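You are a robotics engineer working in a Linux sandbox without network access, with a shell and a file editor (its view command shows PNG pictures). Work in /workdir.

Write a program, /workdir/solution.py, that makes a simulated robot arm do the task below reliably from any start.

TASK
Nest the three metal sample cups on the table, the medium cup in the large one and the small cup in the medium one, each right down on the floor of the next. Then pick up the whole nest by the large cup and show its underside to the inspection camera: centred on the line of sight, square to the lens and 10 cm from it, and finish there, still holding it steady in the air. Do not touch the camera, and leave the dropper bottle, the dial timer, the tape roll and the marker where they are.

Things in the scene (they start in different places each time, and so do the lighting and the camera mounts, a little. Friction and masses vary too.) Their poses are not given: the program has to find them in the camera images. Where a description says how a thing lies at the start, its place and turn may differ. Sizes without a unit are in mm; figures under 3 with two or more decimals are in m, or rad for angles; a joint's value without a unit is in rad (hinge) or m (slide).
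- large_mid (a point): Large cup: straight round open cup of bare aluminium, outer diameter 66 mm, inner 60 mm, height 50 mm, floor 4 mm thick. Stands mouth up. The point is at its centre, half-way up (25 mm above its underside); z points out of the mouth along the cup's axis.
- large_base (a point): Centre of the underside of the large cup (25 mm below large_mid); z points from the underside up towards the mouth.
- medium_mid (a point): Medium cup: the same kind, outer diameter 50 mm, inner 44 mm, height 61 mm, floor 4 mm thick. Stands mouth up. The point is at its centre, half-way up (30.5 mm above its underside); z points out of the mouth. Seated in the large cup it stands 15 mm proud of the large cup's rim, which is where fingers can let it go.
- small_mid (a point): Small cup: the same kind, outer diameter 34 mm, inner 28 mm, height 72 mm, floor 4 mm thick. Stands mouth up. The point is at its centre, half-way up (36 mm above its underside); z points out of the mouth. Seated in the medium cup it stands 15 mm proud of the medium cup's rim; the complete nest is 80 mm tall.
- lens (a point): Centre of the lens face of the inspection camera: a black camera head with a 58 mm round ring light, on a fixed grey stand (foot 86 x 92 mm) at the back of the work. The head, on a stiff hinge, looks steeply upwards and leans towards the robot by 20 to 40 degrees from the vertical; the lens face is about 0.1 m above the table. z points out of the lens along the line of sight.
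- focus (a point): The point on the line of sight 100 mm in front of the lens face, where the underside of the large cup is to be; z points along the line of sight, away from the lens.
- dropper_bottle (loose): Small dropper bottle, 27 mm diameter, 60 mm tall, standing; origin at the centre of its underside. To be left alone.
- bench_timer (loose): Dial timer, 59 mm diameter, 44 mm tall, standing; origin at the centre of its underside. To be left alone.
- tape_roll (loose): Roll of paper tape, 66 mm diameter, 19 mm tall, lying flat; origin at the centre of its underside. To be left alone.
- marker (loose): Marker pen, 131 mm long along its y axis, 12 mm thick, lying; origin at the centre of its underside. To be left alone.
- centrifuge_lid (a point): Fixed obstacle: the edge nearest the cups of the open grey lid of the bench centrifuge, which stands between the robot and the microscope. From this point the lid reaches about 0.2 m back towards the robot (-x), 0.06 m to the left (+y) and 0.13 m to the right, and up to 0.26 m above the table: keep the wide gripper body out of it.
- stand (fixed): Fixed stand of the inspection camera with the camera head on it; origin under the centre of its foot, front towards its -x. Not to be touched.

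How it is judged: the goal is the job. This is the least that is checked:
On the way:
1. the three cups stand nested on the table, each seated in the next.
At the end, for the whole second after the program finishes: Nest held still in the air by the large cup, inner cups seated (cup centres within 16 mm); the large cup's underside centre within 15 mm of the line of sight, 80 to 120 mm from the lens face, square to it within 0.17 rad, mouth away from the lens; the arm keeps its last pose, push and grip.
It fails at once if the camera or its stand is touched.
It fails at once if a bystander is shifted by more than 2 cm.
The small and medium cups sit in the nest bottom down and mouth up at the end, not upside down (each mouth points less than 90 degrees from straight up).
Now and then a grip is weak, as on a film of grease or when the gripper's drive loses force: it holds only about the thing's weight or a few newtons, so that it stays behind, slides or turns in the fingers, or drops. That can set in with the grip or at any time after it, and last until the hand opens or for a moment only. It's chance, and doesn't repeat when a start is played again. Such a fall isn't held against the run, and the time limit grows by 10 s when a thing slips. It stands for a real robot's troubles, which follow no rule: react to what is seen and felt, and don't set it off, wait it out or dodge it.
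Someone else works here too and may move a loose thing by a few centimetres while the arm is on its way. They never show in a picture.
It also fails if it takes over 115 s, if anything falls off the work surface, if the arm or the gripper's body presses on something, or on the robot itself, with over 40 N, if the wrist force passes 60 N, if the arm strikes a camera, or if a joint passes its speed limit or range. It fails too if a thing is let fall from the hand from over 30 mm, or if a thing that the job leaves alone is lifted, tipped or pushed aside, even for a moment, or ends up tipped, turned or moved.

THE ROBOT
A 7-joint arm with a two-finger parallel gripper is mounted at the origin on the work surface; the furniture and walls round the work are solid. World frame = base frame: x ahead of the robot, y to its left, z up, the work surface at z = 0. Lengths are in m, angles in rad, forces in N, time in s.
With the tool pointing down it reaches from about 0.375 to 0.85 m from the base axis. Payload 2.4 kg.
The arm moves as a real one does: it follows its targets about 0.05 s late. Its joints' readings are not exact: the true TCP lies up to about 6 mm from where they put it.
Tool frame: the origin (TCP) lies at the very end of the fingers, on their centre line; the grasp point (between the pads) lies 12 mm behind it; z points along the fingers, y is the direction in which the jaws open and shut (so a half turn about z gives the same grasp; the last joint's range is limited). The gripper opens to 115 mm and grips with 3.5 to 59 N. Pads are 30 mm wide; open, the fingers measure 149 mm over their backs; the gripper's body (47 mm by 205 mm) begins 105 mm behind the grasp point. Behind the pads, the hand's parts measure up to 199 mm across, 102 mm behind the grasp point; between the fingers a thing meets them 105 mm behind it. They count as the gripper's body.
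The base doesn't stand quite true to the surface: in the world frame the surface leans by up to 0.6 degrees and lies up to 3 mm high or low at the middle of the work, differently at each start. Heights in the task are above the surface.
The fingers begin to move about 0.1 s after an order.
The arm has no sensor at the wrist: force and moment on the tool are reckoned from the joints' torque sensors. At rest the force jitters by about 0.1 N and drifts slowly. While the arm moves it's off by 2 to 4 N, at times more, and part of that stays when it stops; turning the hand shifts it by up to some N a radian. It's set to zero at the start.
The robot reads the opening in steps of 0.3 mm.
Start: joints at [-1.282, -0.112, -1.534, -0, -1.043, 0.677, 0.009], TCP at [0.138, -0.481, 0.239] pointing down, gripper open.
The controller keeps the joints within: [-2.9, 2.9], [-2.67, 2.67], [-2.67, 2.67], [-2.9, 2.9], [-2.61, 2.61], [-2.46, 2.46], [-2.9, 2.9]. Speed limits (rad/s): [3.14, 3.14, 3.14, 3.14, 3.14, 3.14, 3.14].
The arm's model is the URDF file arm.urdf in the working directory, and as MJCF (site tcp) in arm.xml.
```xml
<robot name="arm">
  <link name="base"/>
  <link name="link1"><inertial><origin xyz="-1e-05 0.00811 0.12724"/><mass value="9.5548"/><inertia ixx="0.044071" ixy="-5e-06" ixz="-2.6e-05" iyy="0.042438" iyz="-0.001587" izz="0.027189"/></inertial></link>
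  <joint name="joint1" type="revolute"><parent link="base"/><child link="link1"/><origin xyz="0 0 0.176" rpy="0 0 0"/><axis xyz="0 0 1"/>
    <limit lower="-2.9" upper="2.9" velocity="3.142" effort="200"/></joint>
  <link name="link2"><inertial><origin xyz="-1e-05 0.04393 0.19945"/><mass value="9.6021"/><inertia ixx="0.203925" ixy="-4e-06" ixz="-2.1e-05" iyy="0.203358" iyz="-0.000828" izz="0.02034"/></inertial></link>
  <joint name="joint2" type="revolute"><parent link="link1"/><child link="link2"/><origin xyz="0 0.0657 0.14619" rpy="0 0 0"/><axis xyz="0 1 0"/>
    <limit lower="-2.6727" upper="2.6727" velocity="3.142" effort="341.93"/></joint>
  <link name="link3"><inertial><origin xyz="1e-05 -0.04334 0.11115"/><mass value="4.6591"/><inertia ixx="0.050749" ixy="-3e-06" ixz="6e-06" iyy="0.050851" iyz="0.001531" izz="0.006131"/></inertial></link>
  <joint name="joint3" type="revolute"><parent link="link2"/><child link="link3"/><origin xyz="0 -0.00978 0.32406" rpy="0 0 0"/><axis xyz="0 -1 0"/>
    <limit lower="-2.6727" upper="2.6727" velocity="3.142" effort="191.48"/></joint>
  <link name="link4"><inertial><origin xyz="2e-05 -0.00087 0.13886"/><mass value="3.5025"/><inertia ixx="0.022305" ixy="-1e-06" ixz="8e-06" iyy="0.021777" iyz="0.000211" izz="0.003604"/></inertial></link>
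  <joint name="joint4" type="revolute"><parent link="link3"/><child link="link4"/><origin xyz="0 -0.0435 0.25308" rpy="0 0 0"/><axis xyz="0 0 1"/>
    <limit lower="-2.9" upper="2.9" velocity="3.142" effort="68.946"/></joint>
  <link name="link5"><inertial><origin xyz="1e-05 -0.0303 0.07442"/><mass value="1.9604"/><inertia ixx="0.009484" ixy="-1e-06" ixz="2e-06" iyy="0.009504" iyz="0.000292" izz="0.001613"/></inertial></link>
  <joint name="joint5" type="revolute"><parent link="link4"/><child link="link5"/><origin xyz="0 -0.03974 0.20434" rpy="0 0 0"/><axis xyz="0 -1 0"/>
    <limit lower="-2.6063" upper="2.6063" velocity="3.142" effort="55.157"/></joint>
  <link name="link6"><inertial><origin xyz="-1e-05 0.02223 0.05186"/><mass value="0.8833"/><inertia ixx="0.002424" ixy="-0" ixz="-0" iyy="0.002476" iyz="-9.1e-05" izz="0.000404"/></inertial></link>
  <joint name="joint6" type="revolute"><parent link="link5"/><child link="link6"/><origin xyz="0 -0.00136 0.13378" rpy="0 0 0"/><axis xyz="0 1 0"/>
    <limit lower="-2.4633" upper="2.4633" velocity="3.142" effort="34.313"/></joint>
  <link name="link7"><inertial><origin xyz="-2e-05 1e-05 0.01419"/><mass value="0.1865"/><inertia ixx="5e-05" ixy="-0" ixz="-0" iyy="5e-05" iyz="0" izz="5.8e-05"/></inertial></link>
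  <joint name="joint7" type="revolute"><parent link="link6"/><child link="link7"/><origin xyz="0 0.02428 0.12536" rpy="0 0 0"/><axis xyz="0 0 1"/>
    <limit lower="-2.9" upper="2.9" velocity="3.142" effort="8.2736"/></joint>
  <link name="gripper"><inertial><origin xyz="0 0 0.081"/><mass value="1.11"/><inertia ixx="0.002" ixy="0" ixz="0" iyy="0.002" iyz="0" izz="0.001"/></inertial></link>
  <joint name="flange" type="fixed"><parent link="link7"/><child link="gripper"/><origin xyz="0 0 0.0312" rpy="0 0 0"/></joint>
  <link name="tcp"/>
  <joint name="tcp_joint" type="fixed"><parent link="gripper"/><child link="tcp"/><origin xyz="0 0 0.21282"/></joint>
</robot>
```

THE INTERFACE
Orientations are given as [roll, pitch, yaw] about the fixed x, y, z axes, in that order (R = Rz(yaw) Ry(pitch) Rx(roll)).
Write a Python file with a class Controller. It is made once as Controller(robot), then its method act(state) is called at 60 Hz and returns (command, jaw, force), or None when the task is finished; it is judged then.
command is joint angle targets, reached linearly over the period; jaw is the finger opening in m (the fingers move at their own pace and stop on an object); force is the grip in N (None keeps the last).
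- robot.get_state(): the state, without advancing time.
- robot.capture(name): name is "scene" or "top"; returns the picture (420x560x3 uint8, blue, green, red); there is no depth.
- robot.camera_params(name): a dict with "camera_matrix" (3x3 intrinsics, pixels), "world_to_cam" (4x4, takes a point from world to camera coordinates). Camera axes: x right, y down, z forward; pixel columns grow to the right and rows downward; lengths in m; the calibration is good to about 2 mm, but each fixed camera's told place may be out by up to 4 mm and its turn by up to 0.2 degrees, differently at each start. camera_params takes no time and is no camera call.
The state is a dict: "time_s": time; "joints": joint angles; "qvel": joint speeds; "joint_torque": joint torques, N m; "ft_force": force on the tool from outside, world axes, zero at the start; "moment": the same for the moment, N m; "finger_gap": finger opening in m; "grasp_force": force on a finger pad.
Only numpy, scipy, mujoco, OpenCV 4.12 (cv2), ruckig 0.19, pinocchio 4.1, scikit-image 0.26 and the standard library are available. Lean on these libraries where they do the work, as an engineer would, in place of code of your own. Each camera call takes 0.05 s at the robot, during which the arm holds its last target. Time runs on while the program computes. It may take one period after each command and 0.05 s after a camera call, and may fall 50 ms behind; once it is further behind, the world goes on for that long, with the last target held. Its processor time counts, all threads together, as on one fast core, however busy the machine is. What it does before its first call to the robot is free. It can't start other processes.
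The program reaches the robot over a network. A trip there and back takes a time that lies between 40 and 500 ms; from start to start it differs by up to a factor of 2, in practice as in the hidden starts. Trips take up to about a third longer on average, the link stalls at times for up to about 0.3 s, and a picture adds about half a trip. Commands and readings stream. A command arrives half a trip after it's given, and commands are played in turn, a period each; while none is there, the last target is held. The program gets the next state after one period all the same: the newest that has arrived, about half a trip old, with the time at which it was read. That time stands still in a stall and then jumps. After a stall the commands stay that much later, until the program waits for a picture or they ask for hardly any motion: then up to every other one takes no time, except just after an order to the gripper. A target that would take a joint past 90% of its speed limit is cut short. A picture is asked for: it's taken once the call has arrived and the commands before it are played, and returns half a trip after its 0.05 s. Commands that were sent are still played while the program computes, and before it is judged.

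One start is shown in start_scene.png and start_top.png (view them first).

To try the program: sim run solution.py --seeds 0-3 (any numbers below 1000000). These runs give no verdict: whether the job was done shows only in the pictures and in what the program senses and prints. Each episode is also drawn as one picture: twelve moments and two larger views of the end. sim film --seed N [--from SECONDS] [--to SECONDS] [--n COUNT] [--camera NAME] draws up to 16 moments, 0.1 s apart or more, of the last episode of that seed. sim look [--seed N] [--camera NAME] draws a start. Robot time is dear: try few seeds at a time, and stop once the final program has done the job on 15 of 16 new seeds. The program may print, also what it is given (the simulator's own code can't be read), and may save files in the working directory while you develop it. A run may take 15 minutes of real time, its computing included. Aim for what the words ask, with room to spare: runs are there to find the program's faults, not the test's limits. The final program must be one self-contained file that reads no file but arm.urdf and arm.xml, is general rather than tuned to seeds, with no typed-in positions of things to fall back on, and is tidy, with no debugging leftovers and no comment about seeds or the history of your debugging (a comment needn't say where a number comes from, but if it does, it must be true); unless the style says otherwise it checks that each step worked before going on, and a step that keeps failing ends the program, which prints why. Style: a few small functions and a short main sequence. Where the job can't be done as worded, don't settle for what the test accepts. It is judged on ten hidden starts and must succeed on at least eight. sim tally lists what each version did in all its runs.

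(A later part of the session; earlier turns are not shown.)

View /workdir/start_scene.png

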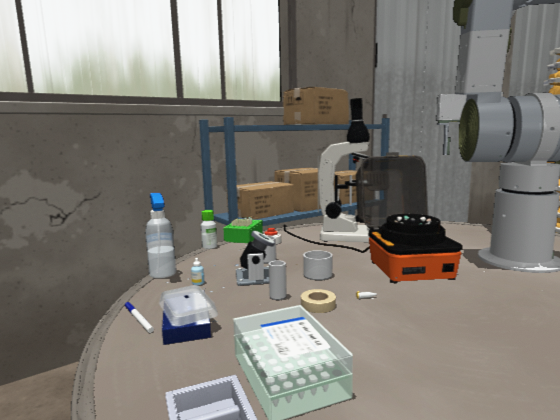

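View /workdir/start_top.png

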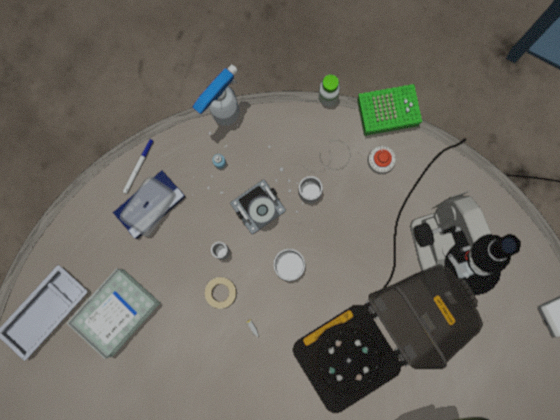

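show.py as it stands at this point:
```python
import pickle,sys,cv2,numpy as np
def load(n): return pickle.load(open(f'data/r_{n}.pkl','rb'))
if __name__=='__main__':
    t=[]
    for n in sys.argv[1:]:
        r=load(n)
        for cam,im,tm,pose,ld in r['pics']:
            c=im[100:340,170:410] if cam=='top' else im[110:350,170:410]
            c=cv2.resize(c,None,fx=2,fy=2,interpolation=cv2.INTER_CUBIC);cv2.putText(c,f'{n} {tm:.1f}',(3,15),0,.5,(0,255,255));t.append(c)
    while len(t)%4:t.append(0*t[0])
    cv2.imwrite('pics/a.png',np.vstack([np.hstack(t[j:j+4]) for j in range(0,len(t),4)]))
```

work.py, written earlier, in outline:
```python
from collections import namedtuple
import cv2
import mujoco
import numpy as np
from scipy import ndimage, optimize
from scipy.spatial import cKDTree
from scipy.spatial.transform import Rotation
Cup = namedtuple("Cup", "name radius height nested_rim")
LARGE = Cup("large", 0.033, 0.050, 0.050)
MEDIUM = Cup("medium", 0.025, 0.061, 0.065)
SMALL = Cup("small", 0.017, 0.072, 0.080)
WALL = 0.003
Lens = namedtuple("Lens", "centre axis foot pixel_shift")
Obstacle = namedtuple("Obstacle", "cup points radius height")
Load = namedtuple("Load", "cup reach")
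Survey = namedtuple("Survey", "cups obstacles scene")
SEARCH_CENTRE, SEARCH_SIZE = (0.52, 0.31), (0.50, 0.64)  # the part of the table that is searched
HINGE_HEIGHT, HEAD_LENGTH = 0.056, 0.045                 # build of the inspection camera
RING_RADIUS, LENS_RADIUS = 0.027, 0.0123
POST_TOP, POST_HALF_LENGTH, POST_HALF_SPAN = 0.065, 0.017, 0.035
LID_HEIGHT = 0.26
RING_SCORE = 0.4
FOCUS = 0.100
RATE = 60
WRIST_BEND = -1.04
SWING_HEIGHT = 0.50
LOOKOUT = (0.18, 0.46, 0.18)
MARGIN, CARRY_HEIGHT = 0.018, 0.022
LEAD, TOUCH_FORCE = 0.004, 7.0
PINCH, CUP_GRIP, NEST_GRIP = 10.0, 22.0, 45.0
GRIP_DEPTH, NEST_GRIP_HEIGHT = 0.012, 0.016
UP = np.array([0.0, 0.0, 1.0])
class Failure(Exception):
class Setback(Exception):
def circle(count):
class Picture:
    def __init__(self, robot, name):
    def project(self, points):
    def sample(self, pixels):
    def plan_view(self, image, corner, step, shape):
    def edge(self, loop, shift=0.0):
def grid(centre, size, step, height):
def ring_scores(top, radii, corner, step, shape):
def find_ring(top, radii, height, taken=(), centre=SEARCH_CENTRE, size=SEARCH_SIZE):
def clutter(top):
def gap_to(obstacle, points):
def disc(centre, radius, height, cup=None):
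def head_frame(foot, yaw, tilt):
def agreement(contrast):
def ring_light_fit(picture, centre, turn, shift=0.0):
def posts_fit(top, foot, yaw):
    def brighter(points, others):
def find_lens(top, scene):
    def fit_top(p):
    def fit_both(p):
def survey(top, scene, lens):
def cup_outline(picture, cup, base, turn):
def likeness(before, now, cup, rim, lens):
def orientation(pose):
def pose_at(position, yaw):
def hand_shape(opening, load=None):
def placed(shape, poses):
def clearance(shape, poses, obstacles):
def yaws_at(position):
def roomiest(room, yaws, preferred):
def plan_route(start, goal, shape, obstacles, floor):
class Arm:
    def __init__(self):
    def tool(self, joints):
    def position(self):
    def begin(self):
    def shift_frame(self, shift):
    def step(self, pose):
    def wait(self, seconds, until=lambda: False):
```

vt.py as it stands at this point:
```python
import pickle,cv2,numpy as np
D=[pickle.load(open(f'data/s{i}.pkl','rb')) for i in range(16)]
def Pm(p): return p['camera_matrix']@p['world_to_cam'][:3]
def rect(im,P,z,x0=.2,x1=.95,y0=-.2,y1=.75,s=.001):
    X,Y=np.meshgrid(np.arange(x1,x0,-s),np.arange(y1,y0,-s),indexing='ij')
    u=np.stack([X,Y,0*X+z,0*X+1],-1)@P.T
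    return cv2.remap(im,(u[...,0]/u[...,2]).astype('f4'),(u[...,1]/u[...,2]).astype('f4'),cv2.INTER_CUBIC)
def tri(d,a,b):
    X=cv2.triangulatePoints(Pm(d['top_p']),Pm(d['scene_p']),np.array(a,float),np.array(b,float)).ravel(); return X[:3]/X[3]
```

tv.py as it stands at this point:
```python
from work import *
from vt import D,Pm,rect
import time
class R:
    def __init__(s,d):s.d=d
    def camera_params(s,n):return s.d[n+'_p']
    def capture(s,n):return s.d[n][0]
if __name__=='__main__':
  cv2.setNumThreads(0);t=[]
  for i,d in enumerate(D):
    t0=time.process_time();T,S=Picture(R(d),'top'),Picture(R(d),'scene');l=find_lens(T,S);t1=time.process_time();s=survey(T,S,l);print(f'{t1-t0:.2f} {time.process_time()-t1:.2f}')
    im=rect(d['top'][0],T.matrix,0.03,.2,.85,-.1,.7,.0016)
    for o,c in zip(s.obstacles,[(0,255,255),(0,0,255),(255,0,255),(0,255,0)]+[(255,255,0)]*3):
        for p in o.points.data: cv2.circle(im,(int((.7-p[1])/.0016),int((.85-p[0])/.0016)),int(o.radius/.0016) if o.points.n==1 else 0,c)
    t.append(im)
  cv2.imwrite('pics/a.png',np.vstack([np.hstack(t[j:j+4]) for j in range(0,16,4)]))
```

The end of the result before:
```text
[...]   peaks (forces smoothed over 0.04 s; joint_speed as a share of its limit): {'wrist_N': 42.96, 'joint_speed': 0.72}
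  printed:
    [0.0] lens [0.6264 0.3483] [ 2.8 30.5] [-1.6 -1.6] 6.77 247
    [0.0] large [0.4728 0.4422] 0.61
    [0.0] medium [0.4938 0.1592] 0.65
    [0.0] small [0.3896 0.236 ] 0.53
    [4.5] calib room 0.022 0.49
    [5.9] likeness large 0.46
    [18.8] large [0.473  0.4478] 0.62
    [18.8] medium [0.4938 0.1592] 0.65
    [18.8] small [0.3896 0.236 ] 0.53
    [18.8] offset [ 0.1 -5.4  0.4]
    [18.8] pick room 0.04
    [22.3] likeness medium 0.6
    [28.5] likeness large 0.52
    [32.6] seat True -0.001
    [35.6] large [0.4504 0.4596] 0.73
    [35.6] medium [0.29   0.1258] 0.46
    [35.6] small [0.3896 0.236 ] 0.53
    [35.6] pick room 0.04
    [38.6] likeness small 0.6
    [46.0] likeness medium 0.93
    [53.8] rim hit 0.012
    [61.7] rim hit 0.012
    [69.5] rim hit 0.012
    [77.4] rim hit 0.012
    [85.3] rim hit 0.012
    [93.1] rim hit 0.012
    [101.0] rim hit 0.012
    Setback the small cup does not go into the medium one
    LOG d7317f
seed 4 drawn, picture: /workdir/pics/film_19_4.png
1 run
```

```bash
cd /workdir; python3 show.py d7317f; cat > tr.py <<'E'
from show import *
np.set_printoptions(precision=1,suppress=True,linewidth=200)
r=load(sys.argv[1]);a,b,k=float(sys.argv[2]),float(sys.argv[3]),int(sys.argv[4])
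for st,pose,pos,jaw,f,ld in r['log'][::k]:
    if a<=st['time_s']<=b: print(f"{st['time_s']:.2f}",pose[:3]*1e3,f'{pose[3]:.2f}',(pos-pose[:3])*1e3,'F',st['ft_force'],f"jaw {jaw*1e3:.0f} gap {st['finger_gap']*1e3:.1f} {st['grasp_force']:.1f}")
E
python3 tr.py d7317f 5 50 14
```

View /workdir/pics/a.png

```text
5.03 [424.1 322.5 170.7] 0.53 [  4.8 -67.   80.8] F [6.1 1.4 0.5] jaw 98 gap 112.9 0.0
5.27 [425.3 376.5  89.9] 0.52 [  5.1 -92.4 145.9] F [ 8.2 -0.9  5.2] jaw 98 gap 98.4 0.0
5.50 [443.9 436.4  67.6] 0.50 [ -18.4 -106.2   94. ] F [ 6.  -1.4  2.6] jaw 98 gap 98.1 0.0
5.73 [471.8 442.6  79.9] 0.49 [-48.3 -60.4  -3.9] F [ 6.  -0.2 -0.4] jaw 98 gap 98.1 0.0
6.47 [472.8 442.2  78.2] 0.49 [-2.1  0.6 -0.7] F [5.5 0.5 0. ] jaw 98 gap 98.1 0.0
6.71 [472.8 442.2  63.2] 0.49 [-0.5  0.7 16.4] F [ 7.2 -0.7 -0.5] jaw 98 gap 98.1 0.0
6.94 [472.8 442.2  62. ] 0.49 [1.4 1.6 4.2] F [6.3 0.5 0.9] jaw 98 gap 98.1 0.0
7.18 [472.8 442.2  56.6] 0.49 [-1.2 -1.2  4. ] F [8.2 0.8 0.9] jaw 98 gap 98.1 0.0
7.41 [472.8 442.2  51.4] 0.49 [-1.1 -1.1  3.9] F [ 5.9  0.8 -0.2] jaw 98 gap 98.1 0.0
7.64 [472.8 442.2  48.8] 0.49 [0.5 0.3 3.6] F [5.3 0.9 0.5] jaw 98 gap 98.1 0.0
7.88 [472.8 442.2  45.4] 0.49 [1.1 0.9 5.2] F [7.5 1.3 0.2] jaw 98 gap 98.1 0.0
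8.11 [472.8 442.2  40.2] 0.49 [-0.9 -0.9  4. ] F [ 6.2  1.  -0.1] jaw 98 gap 98.1 0.0
8.35 [472.8 442.2  38. ] 0.49 [ 0.  -0.1  2.1] F [6.6 1.4 0.5] jaw 98 gap 98.1 0.0
8.57 [472.8 442.2  35.2] 0.49 [1.  0.8 4.1] F [6.8 0.2 0.1] jaw 98 gap 98.1 0.0
8.82 [472.8 442.2  32. ] 0.49 [0.8 0.7 4.4] F [ 6.1 -1.2  0.5] jaw 98 gap 98.1 0.0
9.04 [472.8 442.2  32. ] 0.49 [-0.3 -0.4 -0.7] F [6.2 0.1 0.9] jaw 0 gap 98.1 0.0
9.28 [472.8 442.2  32. ] 0.49 [0.2 0.  0.1] F [5.9 0.8 1.4] jaw 0 gap 92.9 0.0
9.51 [472.8 442.2  32. ] 0.49 [ 0.1 -0.2 -0. ] F [6.2 0.1 2.1] jaw 0 gap 65.2 0.1
9.74 [472.8 442.2  32. ] 0.49 [ 0.1 -0.   0. ] F [ 6.4 -0.2  1.7] jaw 98 gap 64.7 10.0
9.97 [472.8 442.2  32. ] 0.49 [ 0.  -0.1 -0. ] F [ 6.6 -0.1  1.9] jaw 98 gap 64.7 10.0
10.21 [472.8 442.2  32. ] 0.49 [ 0.1 -0.1 -0. ] F [6.5 0.1 1.8] jaw 98 gap 81.1 0.0
10.45 [472.8 442.2  34.3] 0.49 [ 0.1 -0.1 -2.3] F [ 6.1 -0.1  1.8] jaw 98 gap 97.8 0.0
10.68 [472.8 442.2  60.4] 0.49 [ -0.3  -0.3 -28. ] F [6.7 0.4 1. ] jaw 98 gap 98.1 0.0
10.92 [472.8 442.2  70. ] 0.49 [  0.3   0.2 -12.4] F [ 6.3  0.5 -2. ] jaw 98 gap 98.1 0.0
11.14 [472.8 442.2  70. ] 0.60 [1.  0.9 1.5] F [6.1 0.5 0.3] jaw 98 gap 98.1 0.0
11.38 [472.8 442.2  70. ] 1.02 [0.5 0.4 1.2] F [5.7 2.8 0.2] jaw 98 gap 98.1 0.0
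11.62 [472.8 442.2  70. ] 1.54 [0.5 0.3 1.4] F [ 7.9  2.3 -0.4] jaw 98 gap 98.1 0.0
11.84 [472.8 442.2  70. ] 1.95 [0.4 0.3 1.5] F [ 7.3  3.  -0.6] jaw 98 gap 98.1 0.0
12.07 [472.8 442.2  70. ] 2.06 [0.5 0.4 1.7] F [ 7.5  4.9 -0.1] jaw 98 gap 98.1 0.0
12.31 [472.8 442.2  60.4] 2.06 [ 0.3  0.2 11.4] F [7.1 4.8 0.1] jaw 98 gap 98.1 0.0
12.54 [472.8 442.2  34.3] 2.06 [ 0.4  0.2 33. ] F [5.5 4.6 2.4] jaw 98 gap 98.1 0.0
12.78 [472.8 442.2  32. ] 2.06 [-2.3 -2.2  1.2] F [5.9 3.1 0.7] jaw 98 gap 98.1 0.0
13.01 [472.8 442.2  32. ] 2.06 [-0.7 -0.7 -1.6] F [5.9 5.  1.2] jaw 0 gap 98.1 0.0
13.25 [472.8 442.2  32. ] 2.06 [ 0.1 -0.  -1.3] F [6.4 5.4 1.2] jaw 0 gap 98.1 0.0
13.47 [472.8 442.2  32. ] 2.06 [0.3 0.1 0. ] F [ 6.3  5.7 -0.2] jaw 0 gap 75.3 0.2
13.71 [472.8 442.2  32. ] 2.06 [0.2 0.  0.5] F [ 6.3  6.1 -1. ] jaw 0 gap 66.9 10.0
13.94 [472.8 442.2  32. ] 2.06 [ 0.  -0.   0.2] F [ 6.9  5.4 -1. ] jaw 78 gap 66.9 10.0
14.18 [472.8 442.2  32. ] 2.06 [0.2 0.1 0.2] F [7.  5.3 0.2] jaw 78 gap 73.7 0.0
14.41 [472.8 442.2  42.8] 2.06 [  0.1  -0.  -10.7] F [ 6.9  5.9 -0.1] jaw 78 gap 78.1 0.0
14.65 [472.8 442.2  62.5] 2.06 [ -1.   -1.  -26.4] F [ 7.2  6.4 -2.1] jaw 78 gap 78.1 0.0
14.88 [472.8 442.2  63. ] 2.06 [2.6 2.2 1.8] F [6.1 5.  0.2] jaw 78 gap 78.1 0.0
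15.11 [472.8 442.2  63. ] 2.06 [1.6 1.4 2.4] F [6.7 3.6 0.1] jaw 50 gap 78.1 0.0
15.34 [472.8 442.2  63. ] 2.06 [0.4 0.3 1.3] F [6.9 5.3 0.2] jaw 50 gap 75.9 0.0
15.57 [472.8 442.2  61.5] 2.06 [-0.2 -0.2  1.5] F [6.5 5.1 1. ] jaw 50 gap 51.8 0.0
15.81 [472.8 442.2  58.4] 2.06 [-0.  -0.2  4. ] F [5.7 4.6 2.3] jaw 50 gap 50.1 0.0
16.04 [472.8 442.2  55.6] 2.06 [-0.5 -0.6  4.3] F [6.  4.7 0.4] jaw 50 gap 49.9 0.0
16.27 [472.8 442.2  52.2] 2.06 [-0.4 -0.4  4. ] F [ 5.2  3.1 -0.8] jaw 50 gap 49.9 0.0
16.52 [472.8 442.2  50.1] 2.06 [0.8 0.7 3.4] F [6.5 5.6 0.7] jaw 50 gap 49.9 0.0
16.74 [472.8 442.2  46.6] 2.06 [0.4 0.2 4.9] F [5.9 4.4 1.1] jaw 50 gap 49.9 0.0
16.98 [472.8 442.2  56.3] 2.06 [ 0.8  0.6 -6.2] F [ 3.3  3.  19. ] jaw 50 gap 50.1 9.4
17.22 [472.8 442.2  78.5] 2.06 [  0.5   0.5 -28.1] F [6.4 4.5 3.2] jaw 50 gap 50.1 1.5
17.44 [471.5 443.   79.6] 2.06 [ 2.4  0.2 -3.7] F [6.8 5.6 1.2] jaw 50 gap 49.9 0.0
17.68 [439.4 453.1  68. ] 2.06 [ 33.6 -10.8  11.9] F [ 7.5  5.3 -0.1] jaw 50 gap 49.9 0.0
17.92 [359.4 460.9  62.2] 2.06 [ 83.4 -11.9   1.5] F [ 9.   3.8 -3.2] jaw 50 gap 49.9 0.0
18.14 [268.9 462.1  75.3] 2.06 [99.2  0.4 -9.2] F [6.9 4.8 1. ] jaw 50 gap 49.9 0.0
18.38 [219.1 461.2 147.2] 2.06 [ 50.8  -1.6 -80. ] F [ 3.3  4.5 -4. ] jaw 50 gap 49.9 0.0
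18.61 [185.4 460.2 179.9] 2.06 [ 35.9   1.  -37.7] F [ 4.9  3.9 -0.8] jaw 50 gap 49.9 0.0
19.70 [179.9 465.4 179.8] 2.06 [-0.6 -0.2 -0.6] F [6.3 5.6 0.4] jaw 76 gap 49.9 0.0
19.93 [179.9 465.4 197.4] 2.06 [ -0.1   0.1 -17.9] F [5.5 7.2 0.1] jaw 76 gap 49.9 0.0
20.16 [180.  465.4 249.2] 2.06 [ -1.5  -4.  -57.6] F [ 6.8  4.4 -1.3] jaw 76 gap 72.9 0.0
20.39 [226.  448.4 278. ] 2.01 [-45.8  17.2 -33. ] F [ 7.6  6.1 -2.4] jaw 76 gap 75.9 0.0
20.62 [293.  421.2 233.2] 1.94 [-72.6  30.7  48.5] F [ 8.7  4.5 -0.4] jaw 76 gap 75.9 0.0
20.86 [347.1 396.4 143.9] 1.87 [-55.1  30.5 108.3] F [5.7 7.2 3.3] jaw 76 gap 75.9 0.0
21.09 [406.1 364.4  65.4] 1.78 [-62.1  35.7  92.7] F [5.2 6.1 2.9] jaw 76 gap 75.9 0.0
21.32 [479.3 309.9  75.1] 1.62 [-80.7  58.5  -5.3] F [ 5.   7.1 -3.4] jaw 76 gap 75.9 0.0
21.56 [519.7 245.5  60.3] 1.44 [-38.5  73.6  24.1] F [9.1 6.2 5.5] jaw 76 gap 75.9 0.0
21.80 [514.8 192.1  79.1] 1.28 [  5.4  55.5 -18.7] F [7.7 3.9 0.7] jaw 76 gap 75.9 0.0
22.02 [498.  164.4  90.9] 1.20 [24.4 33.1 -7.5] F [8.5 6.2 3.3] jaw 76 gap 75.9 0.0
22.26 [493.8 159.2  91. ] 1.18 [9.4 7.2 3.9] F [9.1 4.7 1.4] jaw 76 gap 75.9 0.0
22.82 [493.8 159.2  80. ] 1.18 [ 0.5  0.2 11.4] F [ 7.7  2.9 -0.2] jaw 76 gap 75.9 0.0
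23.06 [493.8 159.2  69. ] 1.18 [ 0.8  0.3 15. ] F [7.1 1.7 3.4] jaw 76 gap 75.9 0.0
23.29 [493.8 159.2  65. ] 1.18 [-2.1 -0.6  2.4] F [5.5 2.1 2. ] jaw 76 gap 75.9 0.0
23.52 [493.8 159.2  62.6] 1.18 [1.3 0.4 4. ] F [8.  2.3 0.7] jaw 76 gap 75.9 0.0
23.76 [493.8 159.2  59.5] 1.18 [0.7 0.2 4. ] F [5.7 1.9 0.8] jaw 76 gap 75.9 0.0
23.98 [493.8 159.2  54.7] 1.18 [-0.6 -0.2  4.2] F [5.5 3.  0.3] jaw 76 gap 75.9 0.0
24.23 [493.8 159.2  53. ] 1.18 [-0.9 -0.2  0.8] F [6.6 2.6 0.6] jaw 76 gap 75.9 0.0
24.45 [493.8 159.2  50. ] 1.18 [-0.1 -0.   2.8] F [ 6.1  2.9 -0.6] jaw 76 gap 75.9 0.0
24.68 [493.8 159.2  49. ] 1.18 [0.1 0.1 1.7] F [7.5 3.2 1.7] jaw 76 gap 75.9 0.0
24.92 [493.8 159.2  49. ] 1.18 [ 0.   0.  -0.3] F [ 6.7  2.6 -0.3] jaw 0 gap 75.9 0.0
25.15 [493.8 159.2  49. ] 1.18 [ 0.4  0.1 -0.4] F [ 7.1  2.8 -0.3] jaw 0 gap 61.6 0.0
25.38 [493.8 159.2  49. ] 1.18 [ 0.3  0.1 -0.6] F [6.9 2.4 2. ] jaw 0 gap 49.9 22.0
25.62 [493.8 159.2  50.4] 1.18 [-0.3 -0.1 -2. ] F [8.  2.8 2.1] jaw 0 gap 49.9 22.0
25.85 [493.8 159.2  63.2] 1.18 [ -1.4  -0.4 -14.6] F [9.  3.2 0.2] jaw 0 gap 49.9 22.0
26.08 [493.8 159.2  71. ] 1.18 [ -1.1  -0.3 -11.6] F [ 7.6  3.1 -1.2] jaw 0 gap 49.9 22.0
26.38 [493.2 161.2  71. ] 1.18 [ 0.8 -1.9  0.2] F [ 6.2  2.5 -3.5] jaw 0 gap 49.9 22.0
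26.61 [489.4 178.   71. ] 1.12 [  4.  -18.8   0.1] F [ 7.   1.4 -0.6] jaw 0 gap 49.9 22.0
26.84 [484.5 211.5  71. ] 1.03 [  3.2 -37.    0.4] F [ 7.   0.1 -2. ] jaw 0 gap 49.9 22.0
27.08 [480.2 257.4  71. ] 0.93 [  3.6 -49.3   2.2] F [ 7.5  0.5 -0.1] jaw 0 gap 49.9 22.0
27.31 [477.6 299.4  94.6] 0.86 [  2.1 -47.8 -21.4] F [ 7.2  1.1 -1.3] jaw 0 gap 49.9 22.0
27.54 [475.9 336.5 126.8] 0.81 [ -0.6 -41.1 -38. ] F [ 5.5  0.7 -3.7] jaw 0 gap 49.9 22.0
27.77 [474.3 384.9 125.7] 0.74 [  4.8 -53.2   7.5] F [ 6.5 -0.5  1.3] jaw 0 gap 49.9 22.0
28.01 [473.5 420.9 117. ] 0.70 [ -0.2 -41.6  10.6] F [ 7.3 -1.3 -1.3] jaw 0 gap 49.9 22.0
28.24 [473.1 443.6 117. ] 0.68 [ -2.3 -29.2  -1.4] F [ 6.  -1.  -1.9] jaw 0 gap 49.9 22.0
28.48 [473.  447.8 117. ] 0.67 [-0.4 -6.1  0.3] F [ 7.6 -0.1 -2.2] jaw 0 gap 49.9 22.0
29.04 [473.  447.8 113.3] 0.67 [ 0.2 -0.2  4. ] F [ 5.8  2.2 -0.5] jaw 0 gap 49.9 22.0
29.28 [473.  447.8 110.5] 0.67 [0.7 0.3 4. ] F [ 6.4  0.6 -1.5] jaw 0 gap 49.9 22.0
29.52 [473.  447.8 107.3] 0.67 [0.3 0.2 4. ] F [ 4.7  0.  -1.1] jaw 0 gap 49.9 22.0
29.74 [473.  447.8 104.2] 0.67 [0.7 0.5 4. ] F [ 5.2  0.3 -1.6] jaw 0 gap 49.9 22.0
29.98 [473.  447.8 100.8] 0.67 [0.5 0.4 4. ] F [ 7.3  0.5 -0.6] jaw 0 gap 49.9 22.0
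30.21 [473.  447.8  98.1] 0.67 [0.7 0.6 4. ] F [6.6 2.  0.6] jaw 0 gap 49.9 22.0
30.44 [473.  447.8  94.5] 0.67 [0.1 0.  4.3] F [ 7.2  1.8 -1. ] jaw 0 gap 49.9 22.0
30.68 [473.  447.8  91. ] 0.67 [-1.  -1.   2.1] F [ 7.   2.8 -0.8] jaw 0 gap 49.9 22.0
30.91 [473.  447.8  90.8] 0.67 [-0.3 -0.3 -0.6] F [ 6.4  0.8 -2.3] jaw 0 gap 49.9 22.0
31.15 [473.  447.8  81.2] 0.67 [-0.8 -0.9  8.7] F [ 6.4 -0.  -1.9] jaw 0 gap 49.9 22.0
31.38 [473.  447.8  68.4] 0.67 [ 0.5  0.3 15.6] F [6.  0.9 1.1] jaw 0 gap 49.9 22.0
31.61 [473.  447.8  64.8] 0.67 [-1.  -1.   2.8] F [6.2 0.8 0.5] jaw 0 gap 49.9 22.0
31.84 [473.  447.8  62. ] 0.67 [0.7 0.6 4.3] F [ 5.9 -0.2 -0.2] jaw 0 gap 49.9 22.0
32.08 [473.  447.8  57. ] 0.67 [0.5 0.4 4.3] F [ 4.4  0.2 -0.2] jaw 0 gap 49.9 22.0
32.31 [473.  447.8  53.4] 0.67 [0.3 0.2 3. ] F [ 6.1  2.6 -1.9] jaw 0 gap 49.9 22.0
32.54 [473.  447.8  51. ] 0.67 [0.9 0.8 3.9] F [6.1 0.8 0. ] jaw 0 gap 49.9 22.0
32.77 [473.  447.8  52. ] 0.67 [0.6 0.5 0.1] F [5.9 1.1 4.1] jaw 64 gap 49.9 22.0
33.01 [473.  447.8  52. ] 0.67 [-1.4 -1.3 -1.9] F [ 6.2  1.7 -0.4] jaw 64 gap 56.7 0.0
33.25 [473.  447.8  61.7] 0.67 [ -1.8  -1.9 -12.1] F [ 7.1  0.8 -0.6] jaw 64 gap 63.8 0.0
33.48 [473.  447.8  89.6] 0.67 [ -0.8  -0.8 -35.2] F [ 7.   1.7 -3.3] jaw 64 gap 64.1 0.0
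33.71 [473.4 447.9  93. ] 0.67 [ 1.5  1.7 -2.9] F [6.4 0.  1.5] jaw 64 gap 64.1 0.0
33.94 [475.6 455.2  75. ] 0.67 [-2.3 -7.  19.1] F [ 7.2  1.2 -0.8] jaw 64 gap 64.1 0.0
34.17 [411.9 460.5  68.4] 0.67 [68.2 -6.  16.9] F [7.2 1.6 2.9] jaw 64 gap 64.1 0.0
34.41 [349.  461.5 127.5] 0.67 [ 81.6  -1.9 -62.1] F [9.  1.2 0.5] jaw 64 gap 64.1 0.0
34.64 [290.2 461.4 215.7] 0.67 [  68.7   -1.4 -109.7] F [ 7.  -0.7 -2.5] jaw 64 gap 64.1 0.0
34.88 [221.3 460.6 277.6] 0.67 [ 80.4   0.  -82. ] F [ 8.4 -0.6 -0.9] jaw 64 gap 64.1 0.0
35.11 [180.  460.  236.4] 0.67 [62.6  3.9 41.2] F [9.3 1.7 2.4] jaw 64 gap 64.1 0.0
35.34 [180.  460.  187.6] 0.67 [-1.7  2.7 70.7] F [4.4 0.9 4.2] jaw 64 gap 64.1 0.0
36.38 [180. 460. 180.] 0.67 [0.  0.3 0.3] F [6.9 2.2 0.3] jaw 60 gap 64.1 0.0
36.60 [180. 460. 195.] 0.67 [  0.    0.1 -14.8] F [6.8 2.1 0.4] jaw 60 gap 64.1 0.0
36.84 [180.1 460.  248.4] 0.67 [ -2.2  -5.1 -62.3] F [ 6.3  0.1 -4.1] jaw 60 gap 60.0 0.0
37.07 [227.9 436.6 277.8] 0.66 [-48.   23.2 -37.2] F [ 7.3  0.9 -3.6] jaw 60 gap 60.0 0.0
37.30 [290.1 404.5 219.4] 0.65 [-69.8  37.4  61.6] F [ 4.6  0.4 -0.5] jaw 60 gap 60.0 0.0
37.54 [342.4 374.8 129.2] 0.64 [-52.5  31.7 101.2] F [4.7 2.6 0.5] jaw 60 gap 60.0 0.0
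37.77 [399.5 336.3  61. ] 0.62 [-59.4  41.3  81. ] F [7.2 2.  0.4] jaw 60 gap 60.0 0.0
38.00 [446.1 270.2  65.5] 0.58 [-55.8  68.8  -4.3] F [ 3.7  2.5 -3.8] jaw 60 gap 60.0 0.0
38.23 [411.6 241.7  93.3] 0.55 [ 38.9  31.7 -31.9] F [10.4  0.9 -1.9] jaw 60 gap 60.0 0.0
38.47 [390.3 236.1 102. ] 0.54 [31.8  6.  -4.6] F [ 8.1  1.6 -0.5] jaw 60 gap 60.0 0.0
39.03 [389.6 236.  100. ] 0.54 [ 1.1 -0.7  2.7] F [ 7.4  0.3 -0.3] jaw 60 gap 60.0 0.0
39.27 [389.6 236.   82. ] 0.54 [-0.5 -0.6 19.2] F [6.6 0.2 1.2] jaw 60 gap 60.0 0.0
39.50 [389.6 236.   78.9] 0.54 [-1.9 -1.   2.9] F [ 5.5 -0.4 -0.3] jaw 60 gap 60.0 0.0
39.74 [389.6 236.   74.9] 0.54 [-0.1  0.   4.1] F [5.3 0.6 0.3] jaw 60 gap 60.0 0.0
39.97 [389.6 236.   70.3] 0.54 [-0.7 -0.3  4. ] F [4.9 1.3 0.3] jaw 60 gap 60.0 0.0
40.20 [389.6 236.   67.1] 0.54 [-0.3 -0.1  3. ] F [7.7 0.9 1.6] jaw 60 gap 60.0 0.0
40.43 [389.6 236.   64.4] 0.54 [0.7 0.5 3.9] F [ 5.4 -0.4  0.5] jaw 60 gap 60.0 0.0
40.67 [389.6 236.   62.7] 0.54 [0.2 0.2 2.5] F [6.7 1.5 1.7] jaw 60 gap 60.0 0.0
40.91 [389.6 236.   60. ] 0.54 [0.4 0.3 3.4] F [ 7.3 -0.2  0.3] jaw 60 gap 60.0 0.0
41.13 [389.6 236.   60. ] 0.54 [-0.6 -0.3 -0.5] F [ 5.6  0.3 -0.4] jaw 0 gap 60.0 0.0
41.37 [389.6 236.   60. ] 0.54 [-0.2 -0.  -0.3] F [6.6 0.2 0. ] jaw 0 gap 55.1 0.0
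41.61 [389.6 236.   60. ] 0.54 [ 0.   0.1 -0.4] F [ 6.8 -0.3  0.9] jaw 0 gap 33.2 22.0
41.84 [389.6 236.   60.1] 0.54 [ 0.1  0.1 -0.5] F [ 7.4 -0.7 -0.3] jaw 0 gap 33.2 22.0
42.07 [389.6 236.   68.9] 0.54 [ 0.1  0.2 -9.2] F [ 6.8 -0.3  0.2] jaw 0 gap 33.2 22.0
42.30 [389.6 236.   81. ] 0.54 [ -1.7  -1.  -17.5] F [ 7.4  0.1 -2.2] jaw 0 gap 33.2 22.0
42.53 [389.6 236.   82.2] 0.54 [ 0.7  0.5 -1.5] F [ 6.6  2.  -1.3] jaw 0 gap 33.2 22.0
42.77 [389.6 236.   91. ] 0.54 [-0.1 -0.  -8.8] F [ 7.9  0.5 -1.2] jaw 0 gap 33.2 22.0
43.00 [389.6 236.  113.4] 0.54 [ -0.6  -0.3 -24.5] F [ 7.1  0.7 -2.3] jaw 0 gap 33.2 22.0
43.23 [389.6 236.  147.3] 0.54 [ -0.2  -0.  -35.9] F [ 5.2  1.5 -3.9] jaw 0 gap 33.2 22.0
43.48 [389.6 236.  190.5] 0.54 [ -0.1   0.  -44.3] F [ 7.8  0.2 -1.7] jaw 0 gap 33.2 22.0
43.70 [389.6 236.  240.9] 0.54 [ -0.1   0.  -53.3] F [ 6.   1.8 -3.4] jaw 0 gap 33.2 22.0
43.94 [384.9 230.8 294.2] 0.55 [  4.5   5.1 -54.5] F [ 7.   1.4 -2.4] jaw 0 gap 33.2 22.0
44.17 [361.2 204.6 336.4] 0.56 [ 25.9  29.8 -45.2] F [ 8.2  3.4 -1.5] jaw 0 gap 33.2 22.0
44.40 [322.4 161.6 338. ] 0.57 [42.1 48.5  0.1] F [ 7.2  2.1 -0.2] jaw 0 gap 33.2 22.0
44.63 [290.7 126.6 328.1] 0.58 [35.  40.6 15.6] F [ 7.   1.8 -1.3] jaw 0 gap 33.2 22.0
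44.87 [290.  125.8 275.6] 0.58 [ 1.4  2.3 65.7] F [ 4.7 -1.5  3.6] jaw 0 gap 33.2 22.0
45.10 [290.  125.8 228. ] 0.58 [-2.6  0.1 57.3] F [ 6.2  0.8 -0.3] jaw 0 gap 33.2 22.0
45.33 [290.  125.8 188.5] 0.58 [-2.   0.4 48.6] F [7.4 0.4 1.5] jaw 0 gap 33.2 22.0
45.57 [290.  125.8 159.2] 0.58 [-1.6  0.5 37.5] F [ 6.3  1.2 -0.8] jaw 0 gap 33.2 22.0
45.80 [290.  125.8 142.5] 0.58 [-0.4  1.1 22.4] F [ 6.1 -0.8  0.2] jaw 0 gap 33.2 22.0
46.03 [290.  125.8 139. ] 0.58 [-0.6  0.2  4.8] F [ 5.  -0.2 -0.4] jaw 0 gap 33.2 22.0
46.59 [290.  125.8 135.8] 0.58 [2.1 0.9 5.3] F [ 3.5 -0.3  8.7] jaw 0 gap 33.2 22.0
46.83 [290.  125.8 133. ] 0.58 [3.  1.3 8. ] F [ 0.9 -0.7 27.9] jaw 0 gap 33.2 22.1
47.06 [290.  125.8 133. ] 0.58 [4.8 2.1 7.8] F [-0.8 -2.6 38.5] jaw 0 gap 32.9 22.2
47.29 [290.  125.8 133. ] 0.58 [4.8 2.  7.8] F [-0.8 -3.  38. ] jaw 0 gap 32.9 22.2
47.52 [290.  125.8 133. ] 0.58 [4.8 2.1 7.8] F [-0.7 -3.  38.1] jaw 0 gap 32.9 22.2
47.76 [290.  125.8 133. ] 0.58 [4.8 2.1 7.8] F [-0.6 -2.9 37.7] jaw 0 gap 32.9 22.2
47.99 [290.  125.8 133. ] 0.58 [4.8 2.  7.8] F [-0.7 -2.9 37.7] jaw 0 gap 32.9 22.2
48.23 [290.  125.8 133. ] 0.58 [4.8 2.  7.8] F [-0.9 -2.8 37.5] jaw 0 gap 32.9 22.2
48.46 [290.  125.8 133. ] 0.58 [4.8 2.1 7.8] F [-0.7 -2.8 37.4] jaw 0 gap 32.9 22.2
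48.69 [290.  125.8 133. ] 0.58 [4.8 2.1 7.8] F [-0.7 -2.6 37.4] jaw 0 gap 32.9 22.2
48.92 [290.  125.8 133. ] 0.58 [4.8 2.1 7.8] F [-0.8 -2.8 37.4] jaw 0 gap 32.9 22.2
49.16 [290.  125.8 133. ] 0.58 [4.8 2.1 7.8] F [-0.7 -2.7 37.4] jaw 0 gap 32.9 22.2
49.39 [290.  125.8 133. ] 0.58 [4.8 2.  7.8] F [-0.6 -2.8 37.5] jaw 0 gap 32.9 22.2
49.62 [290.  125.8 133. ] 0.58 [4.8 2.1 7.8] F [-0.5 -2.8 37.5] jaw 0 gap 32.9 22.2
49.86 [290.  125.8 133. ] 0.58 [4.8 2.1 7.8] F [-0.6 -2.7 37.4] jaw 0 gap 32.9 22.2
```

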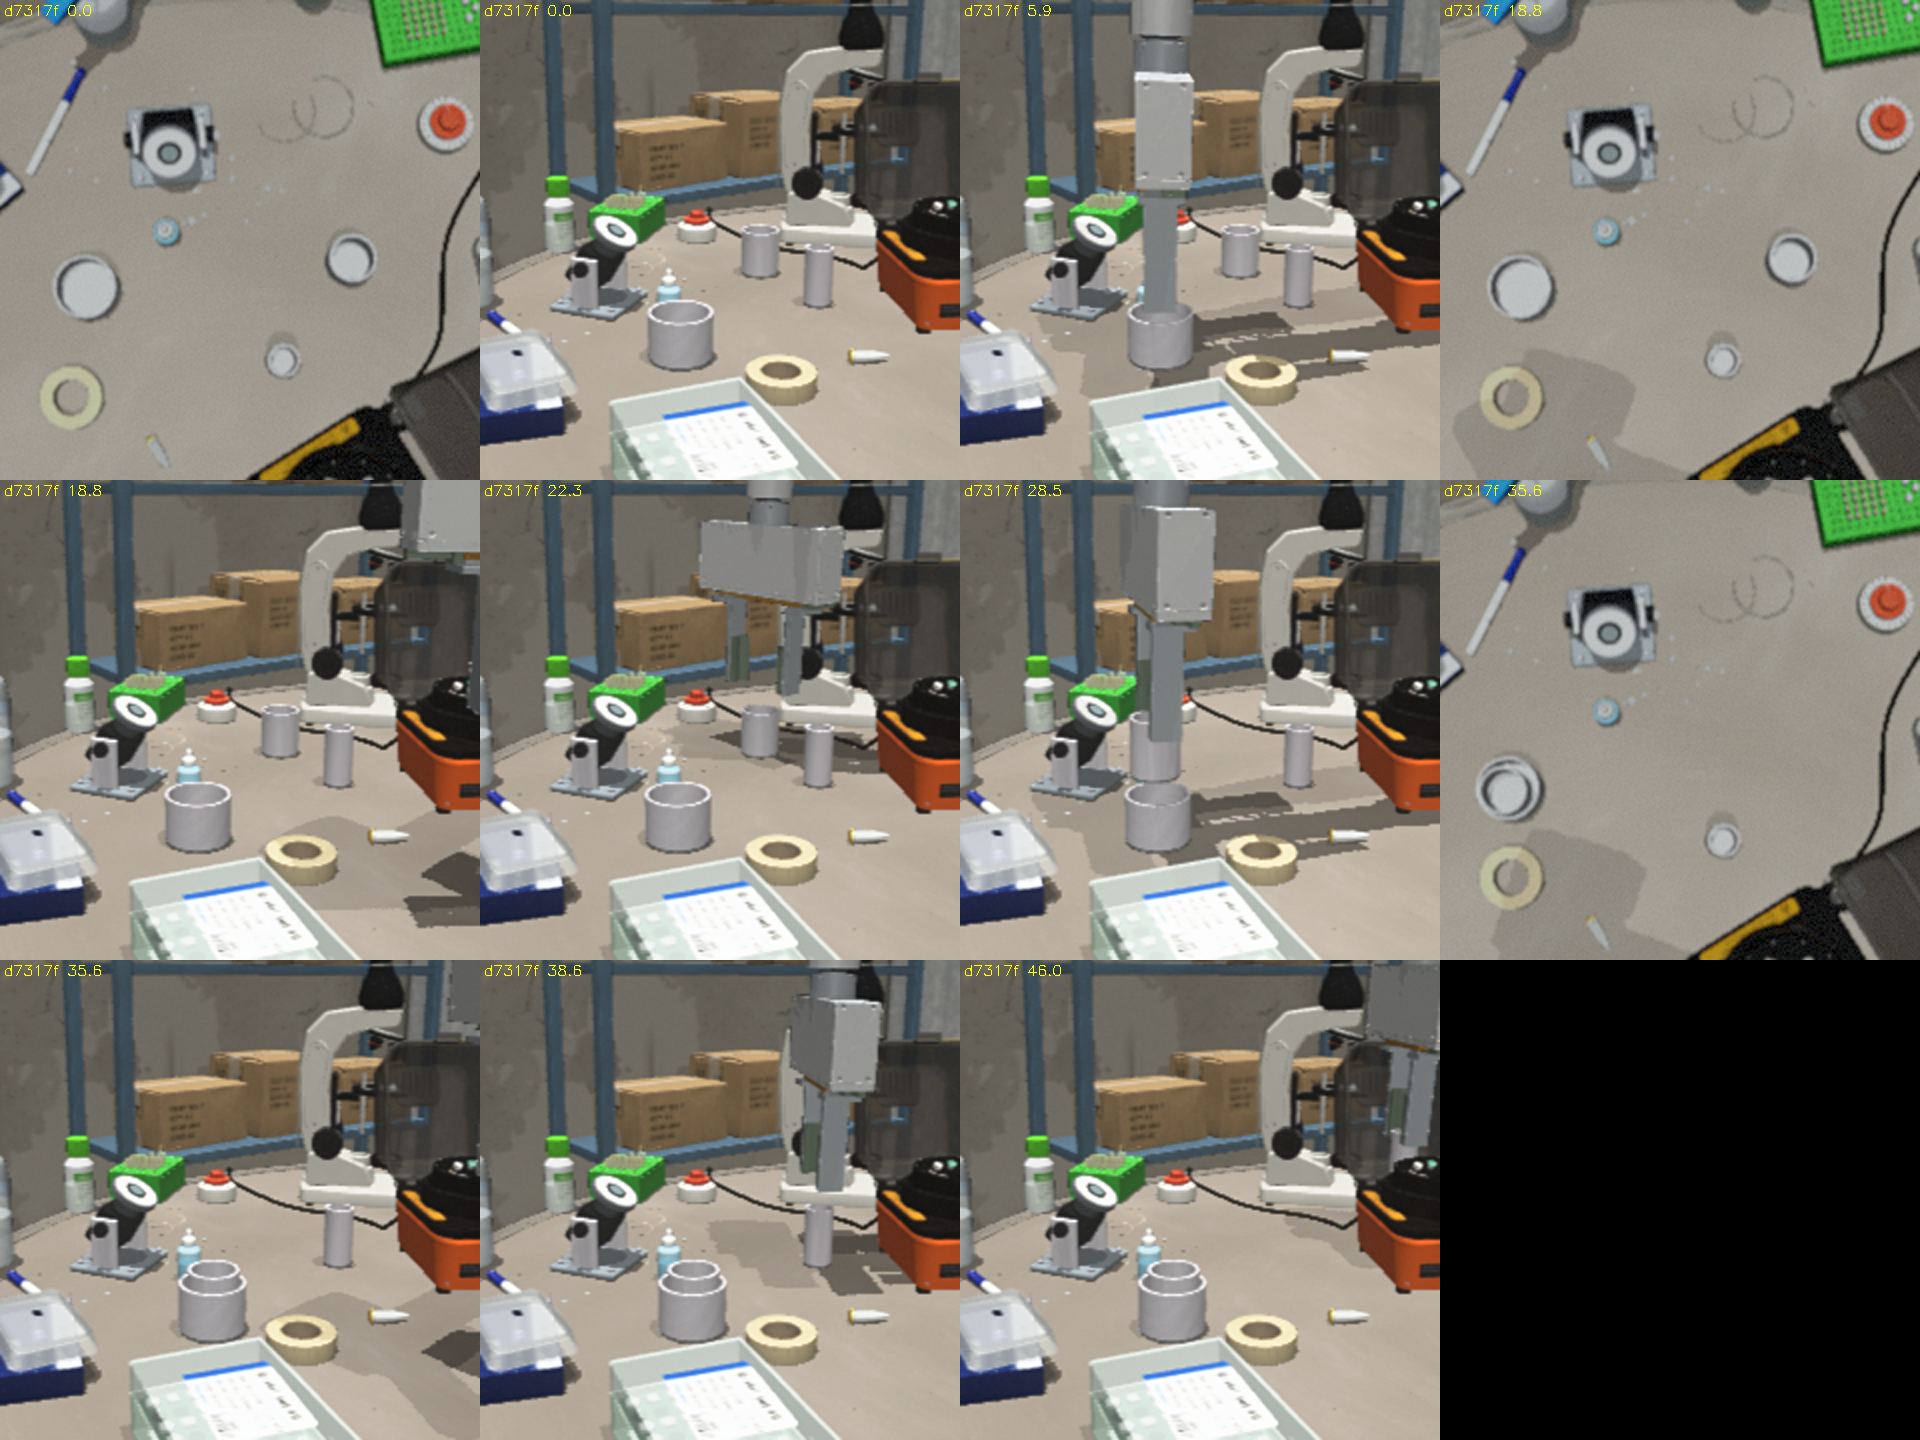

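```bash
cd /workdir; cat > fp.py <<'E'
import work; from work import *
from vt import D
from tv import R
from show import load
import glob
class RP:
    def __init__(s,r,im):s.r,s.im=r,im
    def camera_params(s,n):return s.r['par'][n]
    def capture(s,n):return s.im
work.DBG=lambda *a:0
def variant(k):
    def ring_scores(top, radii, corner, step, shape):
        image, total = np.log(top.grey + k[0]), 0
        for direction in circle(24):
            inside, on, outside = (top.plan_view(image, corner + r * direction, step, shape) for r in radii)
            total = total + k[1]* np.tanh((on - outside) / k[4]) + k[2]* np.tanh((on - inside) / k[4])+k[3]*np.tanh((on-np.maximum(inside,outside))/k[4])
        return total / 24
    return ring_scores
if __name__=='__main__':
  S=[]
  for d in D:
    T,C=Picture(R(d),'top'),Picture(R(d),'scene');l=find_lens(T,C);S.append((T,l,survey(T,C,l),clutter(T)))
  for k in [(10,.6,.4,0,.15),(60,.6,.4,0,.1),(60,.5,0,.5,.1),(60,.5,0,.5,.06),(60,.3,0,.7,.06),(60,0,0,1,.06)]:
    work.ring_scores=variant(k);o=[]
    for T,l,s,f in S:
        row=[]
        for cup in(LARGE,MEDIUM,SMALL):
            radii = cup.radius + np.array([-0.0055, -WALL / 2, 0.0025])
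            true=find_ring(T,radii,cup.height,(),s.cups[cup][:2],(.004,.004))[1]
            tk=[disc(l.foot,.04,0),f['red'],f['blue']]+[x for x in s.obstacles if x.cup]
            fp=find_ring(T,radii,cup.height,tk)[1]
            ins=0 if cup==LARGE else find_ring(T,radii,cup.height,(),s.cups[LARGE if cup==MEDIUM else MEDIUM][:2],(.008,.008))[1]
            row+=[true,fp,ins]
        o.append(row)
    o=np.array(o);r=load('d7317f');T=Picture(RP(r,r['pics'][7][1]),'top')
    print(k,'true min',o[:,0::3].min(0).round(2),'fp max',o[:,1::3].max(0).round(2),'ins max',o[:,2::3].max(0).round(2),'nested',find_ring(T,.025+ np.array([-0.0055, -WALL / 2, 0.0025]),.065,(),(.4504,.4596),(.008,.008)))
  cv2.imwrite('pics/a.png',np.hstack([r['pics'][i][1] for i in(3,7,8)]))
E
python3 fp.py
```

View /workdir/pics/a.png

```text
(10, 0.6, 0.4, 0, 0.15) true min [0.53 0.49 0.53] fp max [0.46 0.47 0.52] ins max [0.   0.45 0.46] nested (array([0.448 , 0.4648]), np.float32(0.52058965))
(60, 0.6, 0.4, 0, 0.1) true min [0.54 0.51 0.55] fp max [0.4  0.39 0.49] ins max [0.   0.47 0.48] nested (array([0.448 , 0.4648]), np.float32(0.5300724))
(60, 0.5, 0, 0.5, 0.1) true min [0.44 0.42 0.45] fp max [0.28 0.29 0.35] ins max [0.   0.38 0.39] nested (array([0.448 , 0.4652]), np.float32(0.38949278))
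(60, 0.5, 0, 0.5, 0.06) true min [0.47 0.46 0.5 ] fp max [0.35 0.35 0.42] ins max [0.   0.43 0.42] nested (array([0.4478, 0.4654]), np.float32(0.39451095))
(60, 0.3, 0, 0.7, 0.06) true min [0.27 0.27 0.31] fp max [0.31 0.31 0.36] ins max [0.   0.24 0.22] nested (array([0.4478, 0.4654]), np.float32(0.29219863))
(60, 0, 0, 1, 0.06) true min [-0.02 -0.03  0.03] fp max [0.25 0.28 0.32] ins max [0.   0.12 0.08] nested (array([0.448 , 0.4654]), np.float32(0.1398591))
```

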